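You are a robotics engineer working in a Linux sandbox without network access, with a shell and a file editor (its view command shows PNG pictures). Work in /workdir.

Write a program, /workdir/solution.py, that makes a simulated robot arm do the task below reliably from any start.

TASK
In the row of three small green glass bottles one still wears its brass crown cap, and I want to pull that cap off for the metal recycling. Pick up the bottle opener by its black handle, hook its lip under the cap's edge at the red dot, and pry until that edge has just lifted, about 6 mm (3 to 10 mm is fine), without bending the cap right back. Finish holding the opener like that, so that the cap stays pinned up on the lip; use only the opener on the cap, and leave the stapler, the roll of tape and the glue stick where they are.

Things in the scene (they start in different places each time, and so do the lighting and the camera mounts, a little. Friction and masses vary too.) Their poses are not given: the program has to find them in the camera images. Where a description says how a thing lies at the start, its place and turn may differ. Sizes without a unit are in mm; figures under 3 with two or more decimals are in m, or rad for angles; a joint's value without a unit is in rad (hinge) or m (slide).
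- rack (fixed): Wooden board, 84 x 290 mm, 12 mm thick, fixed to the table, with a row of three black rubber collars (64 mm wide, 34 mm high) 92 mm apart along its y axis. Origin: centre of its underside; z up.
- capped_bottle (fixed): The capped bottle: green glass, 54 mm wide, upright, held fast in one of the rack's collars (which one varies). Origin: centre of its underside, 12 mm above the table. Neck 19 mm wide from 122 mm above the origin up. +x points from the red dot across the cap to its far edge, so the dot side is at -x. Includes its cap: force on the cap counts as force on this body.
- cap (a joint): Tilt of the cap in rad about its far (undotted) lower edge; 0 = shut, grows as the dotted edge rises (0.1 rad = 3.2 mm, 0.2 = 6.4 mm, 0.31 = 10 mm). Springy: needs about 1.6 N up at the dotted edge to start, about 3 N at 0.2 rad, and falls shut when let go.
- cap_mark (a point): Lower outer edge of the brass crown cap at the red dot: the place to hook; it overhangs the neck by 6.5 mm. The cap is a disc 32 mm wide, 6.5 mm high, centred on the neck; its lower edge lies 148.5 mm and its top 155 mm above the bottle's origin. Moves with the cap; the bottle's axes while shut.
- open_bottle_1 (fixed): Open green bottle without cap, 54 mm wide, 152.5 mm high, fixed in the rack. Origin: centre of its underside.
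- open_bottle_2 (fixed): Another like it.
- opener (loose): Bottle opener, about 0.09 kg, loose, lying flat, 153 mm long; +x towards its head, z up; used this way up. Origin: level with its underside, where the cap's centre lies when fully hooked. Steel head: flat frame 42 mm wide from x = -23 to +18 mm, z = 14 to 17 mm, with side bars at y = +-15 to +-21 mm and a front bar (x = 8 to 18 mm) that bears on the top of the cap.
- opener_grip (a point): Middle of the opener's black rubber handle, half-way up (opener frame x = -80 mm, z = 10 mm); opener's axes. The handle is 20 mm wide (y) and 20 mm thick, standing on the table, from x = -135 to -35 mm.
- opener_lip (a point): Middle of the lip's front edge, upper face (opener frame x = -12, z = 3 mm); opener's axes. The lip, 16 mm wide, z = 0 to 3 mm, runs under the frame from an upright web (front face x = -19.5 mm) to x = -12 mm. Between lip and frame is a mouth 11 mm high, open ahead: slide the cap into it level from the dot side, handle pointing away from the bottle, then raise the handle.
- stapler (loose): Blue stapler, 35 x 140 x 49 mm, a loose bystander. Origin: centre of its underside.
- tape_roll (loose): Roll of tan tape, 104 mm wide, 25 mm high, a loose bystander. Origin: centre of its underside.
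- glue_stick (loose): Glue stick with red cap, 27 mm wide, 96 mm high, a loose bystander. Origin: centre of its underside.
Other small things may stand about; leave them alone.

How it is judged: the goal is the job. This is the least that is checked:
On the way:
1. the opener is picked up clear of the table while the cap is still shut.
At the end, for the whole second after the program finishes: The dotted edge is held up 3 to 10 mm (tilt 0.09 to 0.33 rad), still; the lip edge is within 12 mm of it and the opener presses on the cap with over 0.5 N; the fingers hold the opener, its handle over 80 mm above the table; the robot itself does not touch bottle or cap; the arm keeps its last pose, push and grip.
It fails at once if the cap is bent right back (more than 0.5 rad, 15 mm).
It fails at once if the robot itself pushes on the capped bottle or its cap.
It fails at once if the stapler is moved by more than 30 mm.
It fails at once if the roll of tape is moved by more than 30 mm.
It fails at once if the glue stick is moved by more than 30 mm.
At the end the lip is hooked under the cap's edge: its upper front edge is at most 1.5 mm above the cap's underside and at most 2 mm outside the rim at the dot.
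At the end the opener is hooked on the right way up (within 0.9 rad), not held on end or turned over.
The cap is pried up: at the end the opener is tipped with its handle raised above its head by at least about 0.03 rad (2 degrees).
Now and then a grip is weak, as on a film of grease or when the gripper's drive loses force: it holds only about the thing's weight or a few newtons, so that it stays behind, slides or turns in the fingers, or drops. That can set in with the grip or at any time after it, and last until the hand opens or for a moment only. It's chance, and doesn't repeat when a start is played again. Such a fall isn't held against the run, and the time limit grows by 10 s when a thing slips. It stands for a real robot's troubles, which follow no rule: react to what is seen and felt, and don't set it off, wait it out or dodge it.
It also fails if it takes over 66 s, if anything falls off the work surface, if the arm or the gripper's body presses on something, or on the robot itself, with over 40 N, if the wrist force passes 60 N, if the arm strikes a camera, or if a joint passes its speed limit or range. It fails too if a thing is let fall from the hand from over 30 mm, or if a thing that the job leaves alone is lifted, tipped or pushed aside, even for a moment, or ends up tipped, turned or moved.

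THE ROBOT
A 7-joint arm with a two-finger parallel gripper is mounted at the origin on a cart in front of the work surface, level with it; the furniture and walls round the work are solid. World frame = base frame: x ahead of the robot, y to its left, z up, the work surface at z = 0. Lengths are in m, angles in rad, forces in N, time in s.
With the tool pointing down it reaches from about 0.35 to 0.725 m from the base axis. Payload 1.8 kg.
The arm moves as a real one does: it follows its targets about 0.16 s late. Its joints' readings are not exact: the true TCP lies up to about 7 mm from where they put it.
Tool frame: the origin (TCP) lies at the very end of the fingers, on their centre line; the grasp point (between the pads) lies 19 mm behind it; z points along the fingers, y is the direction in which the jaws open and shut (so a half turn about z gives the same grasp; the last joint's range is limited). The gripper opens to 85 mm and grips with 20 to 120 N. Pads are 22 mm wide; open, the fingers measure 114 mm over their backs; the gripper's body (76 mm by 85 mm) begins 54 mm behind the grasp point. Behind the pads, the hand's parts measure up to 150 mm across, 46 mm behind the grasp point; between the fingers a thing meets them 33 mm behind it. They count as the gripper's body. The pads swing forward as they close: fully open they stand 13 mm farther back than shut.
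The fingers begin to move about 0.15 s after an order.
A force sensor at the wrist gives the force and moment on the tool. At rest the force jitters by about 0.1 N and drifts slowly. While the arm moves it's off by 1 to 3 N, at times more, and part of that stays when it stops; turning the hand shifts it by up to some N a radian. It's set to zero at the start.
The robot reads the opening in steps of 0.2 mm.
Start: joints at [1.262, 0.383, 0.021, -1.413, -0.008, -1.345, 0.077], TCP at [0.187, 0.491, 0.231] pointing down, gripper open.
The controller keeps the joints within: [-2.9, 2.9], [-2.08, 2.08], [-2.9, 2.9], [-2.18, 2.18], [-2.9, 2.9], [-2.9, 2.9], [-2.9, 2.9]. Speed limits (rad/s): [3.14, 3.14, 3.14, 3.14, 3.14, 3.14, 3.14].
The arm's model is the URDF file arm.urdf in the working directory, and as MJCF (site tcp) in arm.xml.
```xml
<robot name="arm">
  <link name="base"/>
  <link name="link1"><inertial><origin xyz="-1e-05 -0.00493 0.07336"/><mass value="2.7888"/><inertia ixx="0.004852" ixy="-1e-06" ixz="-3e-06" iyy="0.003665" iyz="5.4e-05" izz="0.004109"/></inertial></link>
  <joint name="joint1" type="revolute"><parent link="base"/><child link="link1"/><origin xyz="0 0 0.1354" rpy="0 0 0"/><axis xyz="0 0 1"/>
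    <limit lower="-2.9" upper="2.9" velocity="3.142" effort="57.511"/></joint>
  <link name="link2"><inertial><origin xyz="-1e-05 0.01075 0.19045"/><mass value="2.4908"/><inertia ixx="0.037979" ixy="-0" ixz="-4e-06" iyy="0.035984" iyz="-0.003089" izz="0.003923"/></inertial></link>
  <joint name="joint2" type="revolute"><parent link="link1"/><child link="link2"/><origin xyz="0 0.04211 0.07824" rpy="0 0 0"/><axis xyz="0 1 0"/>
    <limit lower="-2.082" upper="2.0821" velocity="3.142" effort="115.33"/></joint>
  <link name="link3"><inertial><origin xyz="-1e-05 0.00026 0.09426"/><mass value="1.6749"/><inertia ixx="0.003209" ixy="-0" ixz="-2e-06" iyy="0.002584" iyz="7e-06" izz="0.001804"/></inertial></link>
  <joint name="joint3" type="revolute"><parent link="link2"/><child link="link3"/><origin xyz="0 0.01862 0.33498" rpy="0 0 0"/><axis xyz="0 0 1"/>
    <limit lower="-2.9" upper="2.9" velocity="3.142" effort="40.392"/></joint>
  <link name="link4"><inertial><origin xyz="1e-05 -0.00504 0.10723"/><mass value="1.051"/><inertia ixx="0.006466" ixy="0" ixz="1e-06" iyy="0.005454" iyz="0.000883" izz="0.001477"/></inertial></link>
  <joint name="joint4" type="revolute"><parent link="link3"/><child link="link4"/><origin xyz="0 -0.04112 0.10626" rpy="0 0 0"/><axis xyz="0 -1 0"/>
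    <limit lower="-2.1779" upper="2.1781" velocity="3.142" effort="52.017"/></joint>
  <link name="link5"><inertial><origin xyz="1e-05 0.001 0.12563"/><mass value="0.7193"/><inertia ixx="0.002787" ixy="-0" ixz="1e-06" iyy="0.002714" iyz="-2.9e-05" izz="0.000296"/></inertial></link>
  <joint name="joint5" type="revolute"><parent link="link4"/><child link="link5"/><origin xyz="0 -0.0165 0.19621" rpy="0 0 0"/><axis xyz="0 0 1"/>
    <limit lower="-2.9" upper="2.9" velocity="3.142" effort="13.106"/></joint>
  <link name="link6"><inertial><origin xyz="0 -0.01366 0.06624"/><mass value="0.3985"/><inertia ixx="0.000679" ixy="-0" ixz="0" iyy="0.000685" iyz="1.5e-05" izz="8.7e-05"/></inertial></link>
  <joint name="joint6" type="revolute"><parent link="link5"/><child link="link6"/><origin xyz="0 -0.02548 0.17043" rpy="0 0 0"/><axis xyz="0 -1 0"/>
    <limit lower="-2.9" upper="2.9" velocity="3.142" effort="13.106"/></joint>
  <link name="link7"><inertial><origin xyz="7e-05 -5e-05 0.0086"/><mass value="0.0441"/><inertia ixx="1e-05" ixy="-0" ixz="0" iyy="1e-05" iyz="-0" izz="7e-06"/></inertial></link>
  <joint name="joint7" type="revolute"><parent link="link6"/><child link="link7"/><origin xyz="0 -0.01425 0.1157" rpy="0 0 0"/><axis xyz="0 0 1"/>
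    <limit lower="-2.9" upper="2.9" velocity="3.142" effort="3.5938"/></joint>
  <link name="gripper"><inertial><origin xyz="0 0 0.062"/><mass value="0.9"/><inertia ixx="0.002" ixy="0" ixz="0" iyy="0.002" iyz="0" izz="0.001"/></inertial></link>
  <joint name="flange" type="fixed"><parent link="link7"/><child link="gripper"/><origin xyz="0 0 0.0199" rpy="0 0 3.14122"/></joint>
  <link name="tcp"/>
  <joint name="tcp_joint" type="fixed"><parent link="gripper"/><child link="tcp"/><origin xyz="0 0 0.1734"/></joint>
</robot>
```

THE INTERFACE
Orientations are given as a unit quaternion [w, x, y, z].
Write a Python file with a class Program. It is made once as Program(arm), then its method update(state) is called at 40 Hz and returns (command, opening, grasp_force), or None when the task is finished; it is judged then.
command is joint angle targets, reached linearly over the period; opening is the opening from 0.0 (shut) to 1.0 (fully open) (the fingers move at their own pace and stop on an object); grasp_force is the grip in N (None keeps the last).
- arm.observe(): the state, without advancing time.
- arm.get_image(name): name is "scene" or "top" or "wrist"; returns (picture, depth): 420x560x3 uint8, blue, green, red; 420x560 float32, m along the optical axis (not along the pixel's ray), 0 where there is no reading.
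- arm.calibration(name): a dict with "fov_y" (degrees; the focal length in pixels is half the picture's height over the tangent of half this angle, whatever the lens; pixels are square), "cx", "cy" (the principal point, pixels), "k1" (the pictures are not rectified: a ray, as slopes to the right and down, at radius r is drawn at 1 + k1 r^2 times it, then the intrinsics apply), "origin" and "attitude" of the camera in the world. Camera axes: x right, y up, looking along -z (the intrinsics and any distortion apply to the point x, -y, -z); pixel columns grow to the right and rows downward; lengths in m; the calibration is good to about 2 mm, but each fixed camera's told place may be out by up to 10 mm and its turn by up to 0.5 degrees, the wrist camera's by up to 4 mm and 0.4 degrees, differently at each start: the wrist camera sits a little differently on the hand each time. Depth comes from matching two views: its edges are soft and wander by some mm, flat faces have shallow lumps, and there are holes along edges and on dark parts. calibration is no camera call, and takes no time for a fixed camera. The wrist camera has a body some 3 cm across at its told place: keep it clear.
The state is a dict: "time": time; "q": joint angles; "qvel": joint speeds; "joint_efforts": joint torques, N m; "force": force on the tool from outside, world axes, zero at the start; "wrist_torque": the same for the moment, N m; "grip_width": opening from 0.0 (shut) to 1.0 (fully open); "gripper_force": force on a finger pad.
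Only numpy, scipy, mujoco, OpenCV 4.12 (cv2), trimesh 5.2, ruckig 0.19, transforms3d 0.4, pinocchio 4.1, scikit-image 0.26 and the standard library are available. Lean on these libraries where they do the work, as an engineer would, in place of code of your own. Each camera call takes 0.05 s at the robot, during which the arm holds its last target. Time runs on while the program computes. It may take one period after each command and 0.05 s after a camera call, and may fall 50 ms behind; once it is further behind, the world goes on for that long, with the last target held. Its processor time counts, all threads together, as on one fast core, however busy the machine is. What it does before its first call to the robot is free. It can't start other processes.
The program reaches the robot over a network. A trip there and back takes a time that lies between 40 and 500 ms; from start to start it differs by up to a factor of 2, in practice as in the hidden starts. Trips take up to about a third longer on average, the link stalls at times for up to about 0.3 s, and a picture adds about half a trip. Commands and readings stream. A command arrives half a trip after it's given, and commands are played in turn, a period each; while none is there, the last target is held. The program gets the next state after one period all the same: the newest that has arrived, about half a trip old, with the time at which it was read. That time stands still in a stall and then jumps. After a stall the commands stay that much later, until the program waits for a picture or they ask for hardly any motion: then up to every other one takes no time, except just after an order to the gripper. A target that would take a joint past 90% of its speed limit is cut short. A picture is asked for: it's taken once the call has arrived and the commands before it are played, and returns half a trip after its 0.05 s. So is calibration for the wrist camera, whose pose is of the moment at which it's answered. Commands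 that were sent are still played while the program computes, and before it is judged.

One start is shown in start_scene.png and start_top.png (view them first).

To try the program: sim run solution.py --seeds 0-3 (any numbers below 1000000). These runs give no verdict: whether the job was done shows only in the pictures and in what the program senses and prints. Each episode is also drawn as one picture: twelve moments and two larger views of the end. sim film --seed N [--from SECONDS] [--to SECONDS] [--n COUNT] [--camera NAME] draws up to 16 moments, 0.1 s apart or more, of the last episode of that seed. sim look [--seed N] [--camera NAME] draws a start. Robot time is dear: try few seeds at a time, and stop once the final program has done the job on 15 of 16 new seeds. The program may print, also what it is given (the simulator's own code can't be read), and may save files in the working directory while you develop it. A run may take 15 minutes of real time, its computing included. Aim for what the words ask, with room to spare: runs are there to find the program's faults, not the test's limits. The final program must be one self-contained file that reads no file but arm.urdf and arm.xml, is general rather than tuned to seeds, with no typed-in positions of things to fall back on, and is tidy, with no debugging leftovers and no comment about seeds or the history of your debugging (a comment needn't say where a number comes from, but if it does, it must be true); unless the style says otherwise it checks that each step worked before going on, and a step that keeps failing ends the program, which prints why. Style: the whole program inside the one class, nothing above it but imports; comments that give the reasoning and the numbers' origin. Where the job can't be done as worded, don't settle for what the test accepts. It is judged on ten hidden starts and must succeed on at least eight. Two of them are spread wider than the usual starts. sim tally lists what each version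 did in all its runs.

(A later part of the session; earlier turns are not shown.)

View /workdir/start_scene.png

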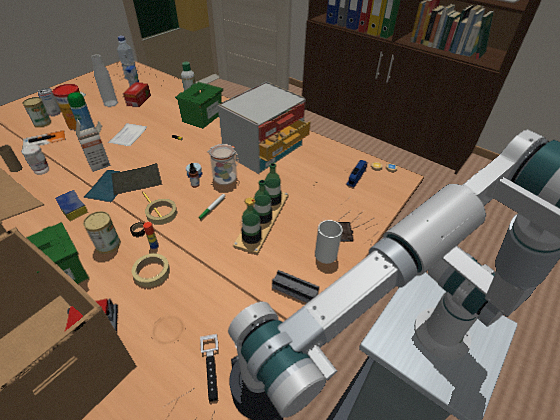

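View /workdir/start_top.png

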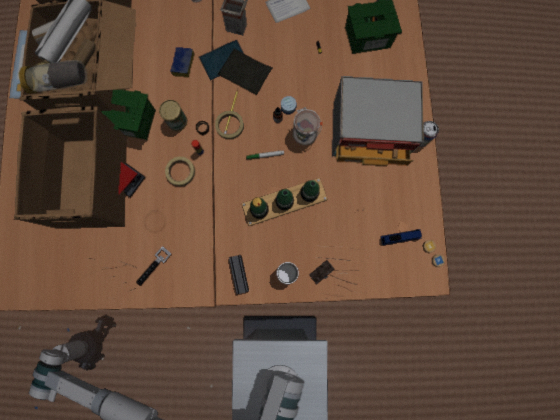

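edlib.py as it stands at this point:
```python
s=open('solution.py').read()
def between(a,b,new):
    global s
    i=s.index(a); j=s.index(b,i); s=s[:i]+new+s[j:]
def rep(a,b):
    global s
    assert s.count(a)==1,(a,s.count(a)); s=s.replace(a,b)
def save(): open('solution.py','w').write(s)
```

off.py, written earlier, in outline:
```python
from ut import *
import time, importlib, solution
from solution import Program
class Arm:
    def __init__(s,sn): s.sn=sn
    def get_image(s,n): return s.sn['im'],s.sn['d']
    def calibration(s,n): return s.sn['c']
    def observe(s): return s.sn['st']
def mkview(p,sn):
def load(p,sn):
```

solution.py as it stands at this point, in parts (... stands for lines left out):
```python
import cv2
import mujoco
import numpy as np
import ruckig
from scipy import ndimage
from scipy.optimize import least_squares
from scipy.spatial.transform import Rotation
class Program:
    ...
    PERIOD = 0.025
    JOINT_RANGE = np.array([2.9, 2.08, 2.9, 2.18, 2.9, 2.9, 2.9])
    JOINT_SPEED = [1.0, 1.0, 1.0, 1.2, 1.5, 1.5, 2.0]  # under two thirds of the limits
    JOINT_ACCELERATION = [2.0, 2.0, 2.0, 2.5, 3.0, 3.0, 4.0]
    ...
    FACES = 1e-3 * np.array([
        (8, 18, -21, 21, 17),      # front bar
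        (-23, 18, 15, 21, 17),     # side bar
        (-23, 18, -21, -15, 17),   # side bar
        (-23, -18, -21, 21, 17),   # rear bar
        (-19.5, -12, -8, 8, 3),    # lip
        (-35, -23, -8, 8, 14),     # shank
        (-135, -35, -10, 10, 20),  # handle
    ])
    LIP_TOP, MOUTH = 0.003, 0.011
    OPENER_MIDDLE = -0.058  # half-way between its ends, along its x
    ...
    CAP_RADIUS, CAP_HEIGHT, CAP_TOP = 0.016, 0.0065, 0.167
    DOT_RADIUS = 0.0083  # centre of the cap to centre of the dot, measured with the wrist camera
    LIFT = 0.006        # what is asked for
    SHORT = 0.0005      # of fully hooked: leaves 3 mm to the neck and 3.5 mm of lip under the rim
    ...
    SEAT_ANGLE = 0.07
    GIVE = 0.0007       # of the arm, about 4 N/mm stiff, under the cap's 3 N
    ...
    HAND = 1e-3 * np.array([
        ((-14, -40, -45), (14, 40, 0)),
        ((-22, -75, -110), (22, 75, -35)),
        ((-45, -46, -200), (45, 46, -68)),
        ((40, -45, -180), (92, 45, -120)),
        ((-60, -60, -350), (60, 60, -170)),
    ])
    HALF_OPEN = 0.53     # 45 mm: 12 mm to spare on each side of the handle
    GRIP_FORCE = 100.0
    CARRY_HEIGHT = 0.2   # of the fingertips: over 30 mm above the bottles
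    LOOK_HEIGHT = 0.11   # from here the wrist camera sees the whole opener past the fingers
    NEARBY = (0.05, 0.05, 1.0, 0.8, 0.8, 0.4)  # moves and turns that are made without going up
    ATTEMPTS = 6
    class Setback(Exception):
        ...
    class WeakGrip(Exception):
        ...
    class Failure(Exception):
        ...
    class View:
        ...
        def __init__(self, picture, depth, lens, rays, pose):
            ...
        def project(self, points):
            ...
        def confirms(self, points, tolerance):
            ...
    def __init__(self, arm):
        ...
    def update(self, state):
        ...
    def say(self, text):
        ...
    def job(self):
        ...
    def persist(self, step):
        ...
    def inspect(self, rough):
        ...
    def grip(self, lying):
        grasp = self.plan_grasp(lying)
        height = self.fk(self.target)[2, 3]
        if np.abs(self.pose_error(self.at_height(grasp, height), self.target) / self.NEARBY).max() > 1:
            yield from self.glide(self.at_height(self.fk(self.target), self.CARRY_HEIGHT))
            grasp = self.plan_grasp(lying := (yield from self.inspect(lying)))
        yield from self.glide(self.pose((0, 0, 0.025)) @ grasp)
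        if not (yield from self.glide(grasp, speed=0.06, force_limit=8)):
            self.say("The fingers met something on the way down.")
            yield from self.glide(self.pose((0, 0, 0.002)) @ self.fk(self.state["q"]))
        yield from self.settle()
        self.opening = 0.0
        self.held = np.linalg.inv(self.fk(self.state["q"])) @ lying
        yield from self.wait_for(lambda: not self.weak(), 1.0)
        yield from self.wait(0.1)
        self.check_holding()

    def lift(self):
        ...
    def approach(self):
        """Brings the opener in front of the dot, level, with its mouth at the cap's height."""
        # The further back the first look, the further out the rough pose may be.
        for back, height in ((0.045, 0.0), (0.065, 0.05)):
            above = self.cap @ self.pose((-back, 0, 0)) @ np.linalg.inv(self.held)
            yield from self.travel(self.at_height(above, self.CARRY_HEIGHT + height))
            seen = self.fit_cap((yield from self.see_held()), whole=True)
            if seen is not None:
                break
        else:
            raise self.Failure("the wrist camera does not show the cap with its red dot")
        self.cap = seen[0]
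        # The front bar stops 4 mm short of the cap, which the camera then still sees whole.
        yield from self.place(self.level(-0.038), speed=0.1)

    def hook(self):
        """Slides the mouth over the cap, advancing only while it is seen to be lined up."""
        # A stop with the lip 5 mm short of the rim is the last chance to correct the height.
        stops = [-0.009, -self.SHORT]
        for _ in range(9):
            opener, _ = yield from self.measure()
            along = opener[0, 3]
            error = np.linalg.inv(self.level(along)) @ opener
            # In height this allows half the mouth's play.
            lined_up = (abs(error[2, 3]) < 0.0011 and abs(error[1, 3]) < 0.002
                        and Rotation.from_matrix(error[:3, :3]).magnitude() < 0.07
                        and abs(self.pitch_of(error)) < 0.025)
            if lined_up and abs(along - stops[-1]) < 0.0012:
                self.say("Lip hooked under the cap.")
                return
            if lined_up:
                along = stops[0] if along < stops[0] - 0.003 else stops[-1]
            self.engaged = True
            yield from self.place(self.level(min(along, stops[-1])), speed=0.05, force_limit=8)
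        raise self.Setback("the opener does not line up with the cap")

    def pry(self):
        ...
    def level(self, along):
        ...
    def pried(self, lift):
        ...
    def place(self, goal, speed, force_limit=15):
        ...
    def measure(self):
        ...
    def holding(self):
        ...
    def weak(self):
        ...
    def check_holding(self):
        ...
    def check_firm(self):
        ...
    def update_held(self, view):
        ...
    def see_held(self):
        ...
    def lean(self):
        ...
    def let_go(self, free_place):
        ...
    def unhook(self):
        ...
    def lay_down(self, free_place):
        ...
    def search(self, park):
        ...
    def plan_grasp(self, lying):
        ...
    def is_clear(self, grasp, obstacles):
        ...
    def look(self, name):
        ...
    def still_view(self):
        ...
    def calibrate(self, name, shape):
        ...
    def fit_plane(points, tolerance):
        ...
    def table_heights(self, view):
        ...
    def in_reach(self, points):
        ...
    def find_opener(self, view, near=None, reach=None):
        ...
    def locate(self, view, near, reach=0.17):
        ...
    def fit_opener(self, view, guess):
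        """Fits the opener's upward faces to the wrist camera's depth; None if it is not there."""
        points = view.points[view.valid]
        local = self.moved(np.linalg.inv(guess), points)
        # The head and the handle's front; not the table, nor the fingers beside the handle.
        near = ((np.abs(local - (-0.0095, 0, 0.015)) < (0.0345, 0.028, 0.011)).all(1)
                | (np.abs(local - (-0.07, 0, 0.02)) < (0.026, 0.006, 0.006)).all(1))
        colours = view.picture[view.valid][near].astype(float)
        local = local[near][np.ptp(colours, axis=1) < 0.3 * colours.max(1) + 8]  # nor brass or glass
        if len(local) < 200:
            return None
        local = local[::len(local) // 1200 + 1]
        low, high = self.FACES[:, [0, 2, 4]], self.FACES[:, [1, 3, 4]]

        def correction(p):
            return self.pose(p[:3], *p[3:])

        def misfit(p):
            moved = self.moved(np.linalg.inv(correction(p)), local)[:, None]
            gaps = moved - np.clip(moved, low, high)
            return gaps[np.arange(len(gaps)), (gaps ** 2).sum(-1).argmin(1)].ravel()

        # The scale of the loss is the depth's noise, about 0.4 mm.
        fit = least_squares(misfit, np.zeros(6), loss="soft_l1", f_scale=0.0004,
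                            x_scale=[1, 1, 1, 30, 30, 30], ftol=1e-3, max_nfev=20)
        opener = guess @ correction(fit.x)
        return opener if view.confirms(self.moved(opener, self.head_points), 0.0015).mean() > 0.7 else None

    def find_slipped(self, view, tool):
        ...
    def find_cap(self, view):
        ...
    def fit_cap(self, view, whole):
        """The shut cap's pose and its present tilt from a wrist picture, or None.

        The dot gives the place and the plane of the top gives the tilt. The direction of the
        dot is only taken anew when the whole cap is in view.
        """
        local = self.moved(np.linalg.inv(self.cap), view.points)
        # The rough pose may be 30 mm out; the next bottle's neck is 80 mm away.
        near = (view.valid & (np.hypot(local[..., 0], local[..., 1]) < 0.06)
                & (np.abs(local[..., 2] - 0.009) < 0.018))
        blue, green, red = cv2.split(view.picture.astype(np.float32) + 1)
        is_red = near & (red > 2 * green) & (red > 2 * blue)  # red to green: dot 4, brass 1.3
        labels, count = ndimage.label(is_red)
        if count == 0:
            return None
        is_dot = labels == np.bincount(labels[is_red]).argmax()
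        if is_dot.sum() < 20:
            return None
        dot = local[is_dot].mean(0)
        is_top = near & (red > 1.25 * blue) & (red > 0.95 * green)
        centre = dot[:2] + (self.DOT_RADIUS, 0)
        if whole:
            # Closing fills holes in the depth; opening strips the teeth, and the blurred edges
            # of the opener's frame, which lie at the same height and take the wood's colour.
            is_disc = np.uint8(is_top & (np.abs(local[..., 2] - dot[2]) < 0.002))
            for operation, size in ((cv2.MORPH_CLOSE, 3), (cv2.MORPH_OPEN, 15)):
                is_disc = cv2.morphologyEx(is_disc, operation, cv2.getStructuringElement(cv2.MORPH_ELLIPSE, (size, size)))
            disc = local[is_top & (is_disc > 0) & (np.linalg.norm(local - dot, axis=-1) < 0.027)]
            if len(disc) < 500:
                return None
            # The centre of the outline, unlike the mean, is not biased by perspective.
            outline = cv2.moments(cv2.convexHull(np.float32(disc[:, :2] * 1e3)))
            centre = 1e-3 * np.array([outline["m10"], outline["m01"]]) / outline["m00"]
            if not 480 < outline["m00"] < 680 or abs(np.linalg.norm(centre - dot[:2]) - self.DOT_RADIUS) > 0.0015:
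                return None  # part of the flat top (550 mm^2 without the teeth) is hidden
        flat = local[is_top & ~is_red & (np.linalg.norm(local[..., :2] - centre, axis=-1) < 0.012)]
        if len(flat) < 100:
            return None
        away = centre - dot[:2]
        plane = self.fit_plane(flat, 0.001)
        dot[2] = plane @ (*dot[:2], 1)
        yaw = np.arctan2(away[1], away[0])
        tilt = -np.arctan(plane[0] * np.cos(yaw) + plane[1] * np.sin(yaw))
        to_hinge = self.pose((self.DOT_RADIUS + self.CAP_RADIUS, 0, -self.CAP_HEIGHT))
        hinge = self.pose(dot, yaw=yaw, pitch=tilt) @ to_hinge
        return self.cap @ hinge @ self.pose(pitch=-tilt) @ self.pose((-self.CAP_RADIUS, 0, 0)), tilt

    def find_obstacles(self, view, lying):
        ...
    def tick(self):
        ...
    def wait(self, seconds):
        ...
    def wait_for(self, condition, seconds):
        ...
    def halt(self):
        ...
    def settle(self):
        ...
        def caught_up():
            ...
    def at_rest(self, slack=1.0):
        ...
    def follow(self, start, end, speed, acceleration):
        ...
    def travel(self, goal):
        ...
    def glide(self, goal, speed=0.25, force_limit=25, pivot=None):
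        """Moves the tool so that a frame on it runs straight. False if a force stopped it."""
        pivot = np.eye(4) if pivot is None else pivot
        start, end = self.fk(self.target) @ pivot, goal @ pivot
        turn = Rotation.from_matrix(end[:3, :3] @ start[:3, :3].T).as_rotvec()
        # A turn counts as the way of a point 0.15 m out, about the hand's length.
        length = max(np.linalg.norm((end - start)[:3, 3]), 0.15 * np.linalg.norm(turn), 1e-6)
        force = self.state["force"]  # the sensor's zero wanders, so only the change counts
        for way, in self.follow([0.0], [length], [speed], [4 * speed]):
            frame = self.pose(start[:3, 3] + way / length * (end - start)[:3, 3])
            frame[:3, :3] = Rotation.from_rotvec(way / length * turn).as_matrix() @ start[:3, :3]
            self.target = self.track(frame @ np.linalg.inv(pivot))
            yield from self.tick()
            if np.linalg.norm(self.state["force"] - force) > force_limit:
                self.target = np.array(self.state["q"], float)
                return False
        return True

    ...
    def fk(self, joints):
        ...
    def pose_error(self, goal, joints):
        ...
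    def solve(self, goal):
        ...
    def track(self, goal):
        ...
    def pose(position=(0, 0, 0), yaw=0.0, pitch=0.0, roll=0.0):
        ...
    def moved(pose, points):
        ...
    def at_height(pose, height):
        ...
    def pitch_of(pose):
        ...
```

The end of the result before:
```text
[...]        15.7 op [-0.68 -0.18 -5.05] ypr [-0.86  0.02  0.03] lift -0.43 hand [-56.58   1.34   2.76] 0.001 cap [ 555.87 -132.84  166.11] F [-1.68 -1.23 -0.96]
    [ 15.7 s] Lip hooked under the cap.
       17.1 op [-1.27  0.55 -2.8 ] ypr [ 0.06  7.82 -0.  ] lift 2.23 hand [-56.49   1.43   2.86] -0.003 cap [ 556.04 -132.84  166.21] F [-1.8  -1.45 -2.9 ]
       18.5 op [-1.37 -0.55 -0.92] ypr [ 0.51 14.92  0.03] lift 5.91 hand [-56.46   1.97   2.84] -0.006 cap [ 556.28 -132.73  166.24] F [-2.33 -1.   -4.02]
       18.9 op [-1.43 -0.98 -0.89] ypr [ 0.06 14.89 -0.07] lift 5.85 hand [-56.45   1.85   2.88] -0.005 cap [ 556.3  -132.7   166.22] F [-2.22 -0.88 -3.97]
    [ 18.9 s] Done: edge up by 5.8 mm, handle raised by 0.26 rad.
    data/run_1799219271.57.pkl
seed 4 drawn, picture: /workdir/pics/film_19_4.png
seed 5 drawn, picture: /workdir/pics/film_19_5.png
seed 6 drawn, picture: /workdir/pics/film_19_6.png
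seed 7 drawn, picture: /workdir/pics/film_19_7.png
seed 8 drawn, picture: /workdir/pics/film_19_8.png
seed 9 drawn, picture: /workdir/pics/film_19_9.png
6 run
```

```bash
cd /workdir; python - <<'E'
from edlib import *
rep('''        low, high = self.FACES[:, [0, 2, 4]], self.FACES[:, [1, 3, 4]]
''','''        # With the faces trimmed by 1 mm, the points along opposite edges pull against each other
        # and centre the fit, even where the depth has lost the edges themselves.
        trim = (0.001, 0.001, 0)
        low, high = self.FACES[:, [0, 2, 4]] + trim, self.FACES[:, [1, 3, 4]] - trim
''')
save()
E
cat > o3.py <<'E'
from off import *
p=Program(None)
for f in sorted(glob.glob('data/run_17992192*')):
    log,sn,ms=pickle.load(open(f,'rb')); R=[];T=[];C=[]
    for s in sn:
        if s['name']=='wrist' and s['held'] is not None:
            v=load(p,s); t=time.process_time(); ok=p.update_held(v); T.append(time.process_time()-t); h=p.held@Program.pose(roll=np.pi)
            R.append(np.r_[h[:3,3]*1e3,Rot.from_matrix(h[:3,:3]).as_euler('ZYX',degrees=True)]); C.append(v.confirms(p.moved(fk(s['st']['q'])@p.held,p.head_points),.0015).mean())
    print(np.mean(R,0).round(2),np.std(R,0).round(2),np.max(T).round(2),min(C).round(2))
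E
OMP_NUM_THREADS=1 python o3.py
```

```text
[58.15  1.16  2.76  0.43 -0.08 -0.02] [0.09 0.13 0.21 0.29 0.19 0.07] 0.1 0.88
[56.42 -0.42  3.99 -0.08 -0.12 -0.03] [0.06 0.11 0.13 0.25 0.12 0.15] 0.1 0.85
[57.73 -1.71  3.12 -0.01  0.05  0.26] [0.04 0.09 0.2  0.19 0.17 0.18] 0.1 0.86
[57.33  1.01  2.91  0.25  0.01  0.12] [0.08 0.15 0.15 0.77 0.14 0.17] 0.1 0.83
[58.32 -2.33  2.99 -0.62 -0.02  0.19] [0.08 0.22 0.22 0.5  0.2  0.14] 0.11 0.86
[56.72  1.85  2.88  0.61 -0.07 -0.38] [0.08 0.1  0.19 0.28 0.15 0.07] 0.1 0.88
```

```bash
cd /workdir; python - <<'E'
from edlib import *
between('        # The further back the first look','            seen = self.fit_cap((yield','''        camera = (np.linalg.inv(self.held) @ self.cameras["wrist"][2])[:3, 3]
        # If the rough pose is too far out for the first look, a higher one takes in more.
        for height, margin in ((self.CARRY_HEIGHT, 0.011), (self.CARRY_HEIGHT + 0.06, 0.025)):
            # The cap is to show just beyond the front bar's edge (x = 18 mm, z = 17 mm).
            hidden = 0.018 + (0.018 - camera[0]) * (height - self.CAP_TOP + 0.017) / (camera[2] - 0.017)
            above = self.cap @ self.pose((-hidden - self.CAP_RADIUS - margin, 0, 0))
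            yield from self.travel(self.at_height(above @ np.linalg.inv(self.held), height))
''')
rep('''            grasp = self.plan_grasp(lying := (yield from self.inspect(lying)))
''','''            lying = yield from self.inspect(lying)
            grasp = self.plan_grasp(lying)
''')
rep('''                self.target = np.array(self.state["q"], float)
                return False''','''                # The targets have run ahead of the arm: take them back to where it stopped.
                for self.target in np.linspace(self.target, self.state["q"], 5)[1:]:
                    yield from self.tick()
                yield from self.tick()
                return False''')
rep("axis=-1) < 0.012)]","axis=-1) < 0.011)]")
rep("abs(error[1, 3]) < 0.002\n","abs(error[1, 3]) < 0.0025\n")
save()
E
cat > inj.py <<'E'
B2=Program
class Program(B2):
    # dev-only fault injection; the mode is chosen per start through a queue file
    def __init__(s,arm):
        super().__init__(arm); s.t0=None; s.done=False; s.stage=None; s.mode=MODE
    def hook(s):
        s.stage=('hook',s.state['time']); yield from super().hook()
    def approach(s):
        s.stage=('approach',s.state['time']); yield from super().approach()
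    def pry(s):
        s.stage=('pry',s.state['time']); yield from super().pry()
    def plan_grasp(s,lying):
        if s.mode[0]=='lean': return lying@s.pose((s.OPENER_MIDDLE,0,.0025+.011*.3),pitch=-.3,roll=np.pi)
        return super().plan_grasp(lying)
    def update(s,st):
        kind,stage,delay,dur=s.mode
        if s.t0 is None and s.stage and s.stage[0]==stage and st['time']>s.stage[1]+delay: s.t0=st['time']; print('inject',kind,s.t0); s.n=0
        on=s.t0 is not None and not s.done
        if on and s.opening>0: s.done=True; on=False
        if on and kind=='fake': st=dict(st,gripper_force=8.)
        r=super().update(st)
        if on and r is not None and kind in('slip','drop'):
            s.n+=1
            if s.n<=dur: r=(r[0],.245 if kind=='slip' else .4,r[2])
        return r
E
t(){ (cat solution.py; echo "VERBOSE=0; MODE=$2"; cat devtail.py inj.py) > dev$1.py; sim run dev$1.py --seeds $1 > out$1.txt 2>&1; }
t 10 "('fake','hook',2.4,0)"; t 11 "('slip','approach',0.6,3)"; t 12 "('drop','hook',0.8,8)"; t 13 "('lean','',0,0)"; cat out1[0-3].txt
```

```text
seed 10: ran (38.3 s, 1.32 s of it while the program computed)
  peaks (forces smoothed over 0.04 s; joint_speed as a share of its limit): {'wrist_N': 7.74, 'joint_speed': 0.65}
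  printed:
    [  7.5 s] Opener picked up.
    inject fake 14.8167
    [ 14.9 s] Setback: the grip is weak.
    [ 25.9 s] Opener picked up.
    [ 33.7 s] Lip hooked under the cap.
    [ 36.9 s] Done: edge up by 5.6 mm, handle raised by 0.26 rad.
    data/run_1799219592.50.pkl
seed 10 drawn, picture: /workdir/pics/film_20_10.png
1 run
seed 11: ran (15.76 s, 1.32 s of it while the program computed)
  peaks (forces smoothed over 0.04 s; joint_speed as a share of its limit): {'wrist_N': 4.3, 'joint_speed': 0.8}
  printed:
    [  7.8 s] Opener picked up.
    inject slip 9.5333
    [  9.9 s] Setback: the opener is not in the fingers.
    [ 14.0 s] Giving up: the opener is nowhere to be seen.
    data/run_1799219661.69.pkl
seed 11 drawn, picture: /workdir/pics/film_21_11.png
1 run
seed 12: ran (25.59 s, 2.14 s of it while the program computed)
  peaks (forces smoothed over 0.04 s; joint_speed as a share of its limit): {'wrist_N': 4.73, 'joint_speed': 0.65}
  printed:
    [  7.9 s] Opener picked up.
    inject drop 13.3167
    [ 13.6 s] Setback: the opener is not in the fingers.
    [ 24.1 s] Giving up: the wrist camera does not show the opener lying right way up.
    data/run_1799219760.21.pkl
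seed 12 drawn, picture: /workdir/pics/film_22_12.png
1 run
seed 13: ran (18.77 s, 0.86 s of it while the program computed)
  peaks (forces smoothed over 0.04 s; joint_speed as a share of its limit): {'wrist_N': 3.68, 'joint_speed': 0.65}
  printed:
    [  7.1 s] Opener picked up.
    [ 14.3 s] Lip hooked under the cap.
    [ 17.4 s] Done: edge up by 6.3 mm, handle raised by 0.26 rad.
    data/run_1799219836.49.pkl
seed 13 drawn, picture: /workdir/pics/film_23_13.png
1 run
```

View /workdir/pics/film_21_11.png

View /workdir/pics/film_22_12.png

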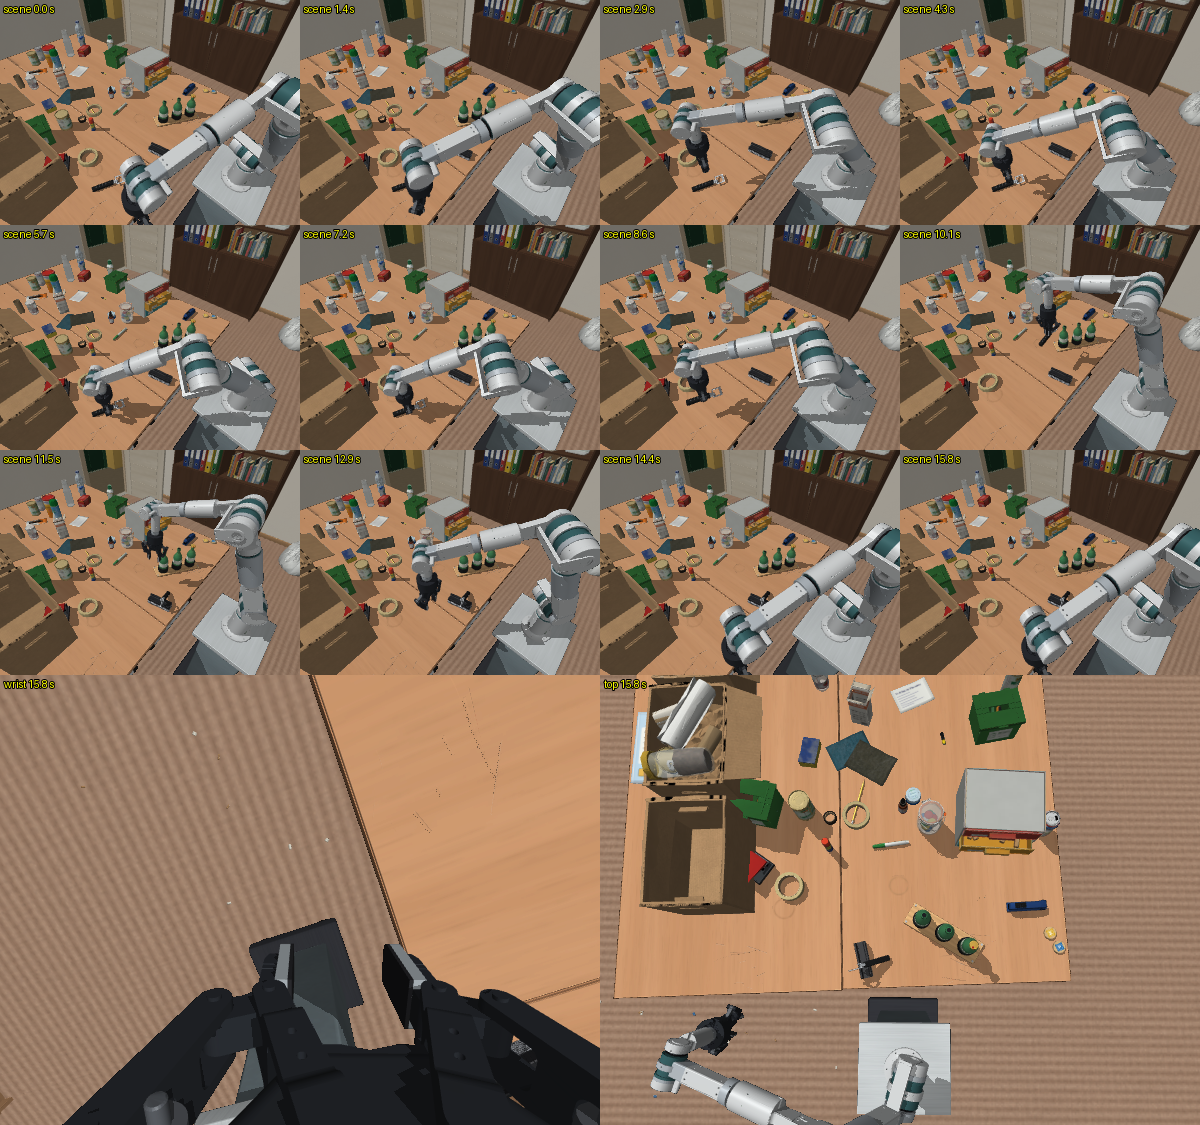

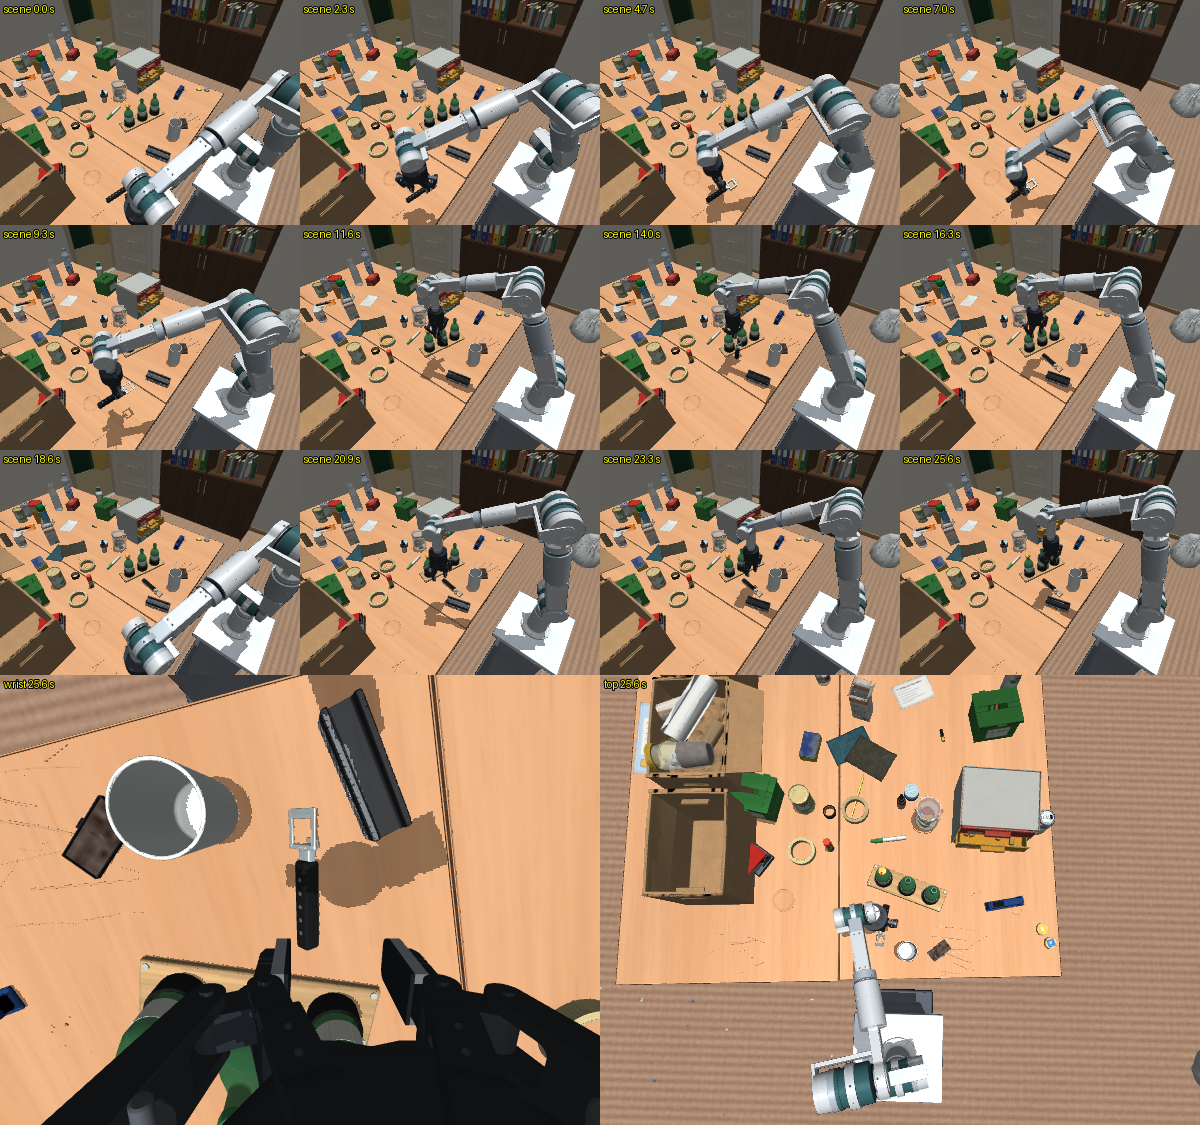

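```bash
cd /workdir; python - <<'E'
from off import *
p=Program(None)
log,sn,ms=pickle.load(open('data/run_1799219760.21.pkl','rb')); s=sn[-2]; v=load(p,s)
pl,H=p.table_heights(v); P=v.points.copy(); P[...,2]=H
sl=np.s_[70:300,240:380]
a=[cv2.resize(x[sl],None,fx=3.5,fy=3.5,interpolation=cv2.INTER_NEAREST) for x in (s['im'],zimg(P,s['d'],0,.045))]
for r in (100,112,125,140,160,180,220,260): print(r,(H[r,285:335:2]*1e3*v.valid[r,285:335:2]).round().astype(int))
log,sn,ms=pickle.load(open('data/run_1799219661.69.pkl','rb')); s=sn[-1]; v=load(p,s)
t=np.array([l[0]['time'] for l in log]); print([(round(l[0]['time'],2),round(l[0]['grip_width'],2),round(l[0]['gripper_force'])) for l in log if 9.5<l[0]['time']<10.2])
sl=np.s_[235:304,215:275]
a+=[cv2.resize(x[sl],(700,805),interpolation=cv2.INTER_NEAREST) for x in (s['im'],)]
cv2.imwrite('m.png',np.hstack(a))
# centre of mass from the moment before and after the lift
for f in sorted(glob.glob('data/run_*')):
    log,sn,ms=pickle.load(open(f,'rb')); tp=[t for t,m in ms if 'picked' in m][0]
    if tp>9: continue
    t=np.array([l[0]['time'] for l in log]); M=np.array([l[0]['wrist_torque'] for l in log]); F=np.array([l[0]['force'] for l in log]); W=np.array([l[0]['grip_width'] for l in log])
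    tc=t[(W<.5).argmax()]; R=fk(log[np.searchsorted(t,tp)][0]['q'])[:3,:3]; A=(t>tc-1.8)&(t<tc-.05); B=(t>tp-.5)&(t<tp+.8)
    print(((M[B].mean(0)-M[A].mean(0))@R).round(4),((F[B].mean(0)-F[A].mean(0))@R).round(2))
E
```

View /workdir/m.png

```text
100 [-1  0  1  1  0 -1 -1  0  0  1 -1  0  0 -1  1  0  1  0  0  0  1  0  2  0  0]
112 [-1  0 -1  0  0  0  1  1 -1 -1  0 -1  1  0 -2  0 -1 -1  0 -1  0  0  1  0  0]
125 [25 28 29 30 32 32 35 30  2 -1  1  1  0  0  1  1  0  1  0 -1  0  0  1  0  0]
140 [-1  0  0  4 29 33 34 31  0  0  1 -1 -1  0  1  0  0  0 -1 -1  0 -1  1  0  0]
160 [ 0  1  3 20 32 33 35 29  2  0  0  1  0  0  0  0 -1  0 -1  0  0  0  0  0  0]
180 [19 21 22 20 19 22  9  1  0 -1  1  1  1  0  1  0  0 -2 -1  0  1 -1  0 -1  0]
220 [26 26 26 24 21 21 20 20 13  0 -2 -1  1 -1 -1  0  0 -1 -1  0  0  0  2  0 -1]
260 [25 26 26 24 22 20 20 18  3  0  0  0  0 -1 -2 -1  0  1 -1  0 -1  0  1  1 -1]
[(9.51, 0.2, 98), (9.53, 0.2, 98), (9.56, 0.2, 98), (9.58, 0.2, 98), (9.61, 0.2, 98), (9.63, 0.2, 98), (9.66, 0.2, 98), (9.68, 0.2, 98), (9.71, 0.2, 98), (9.73, 0.2, 98), (9.76, 0.2, 98), (9.78, 0.23, 9), (9.81, 0.24, 0), (9.83, 0.24, 0), (9.86, 0.22, 18), (9.88, 0.19, 60), (9.91, 0.15, 100), (9.93, 0.14, 99), (9.96, 0.13, 98), (9.98, 0.13, 98), (10.01, 0.12, 98), (10.03, 0.12, 98), (10.06, 0.12, 98), (10.08, 0.12, 98), (10.11, 0.12, 98), (10.13, 0.09, 2), (10.16, 0.04, 0), (10.18, 0.01, 0)]
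[ 0.002   0.008  -0.0019] [-0.4  -0.18  1.  ]
[-0.0007  0.0052 -0.0037] [0.36 0.08 1.02]
[ 0.0023  0.0076 -0.0004] [ 0.11 -0.08  0.86]
[0.0032 0.0133 0.0003] [-0.14 -0.12  1.32]
[ 0.0039  0.007  -0.0005] [-0.21 -0.19  1.39]
[-0.0059  0.0073 -0.0039] [-0.17 -0.26  0.91]
[-0.0008  0.0043  0.0012] [0.13 0.06 1.04]
[-0.0023  0.002   0.0031] [0.25 0.25 0.9 ]
[-0.0004  0.0065  0.0018] [0.11 0.05 0.69]
[0.0024 0.0019 0.0003] [ 0.11 -0.23  1.25]
[0.0028 0.0057 0.0009] [ 0.16 -0.19  0.88]
[-0.0008 -0.0357 -0.002 ] [-0.16 -0.15  0.75]
```

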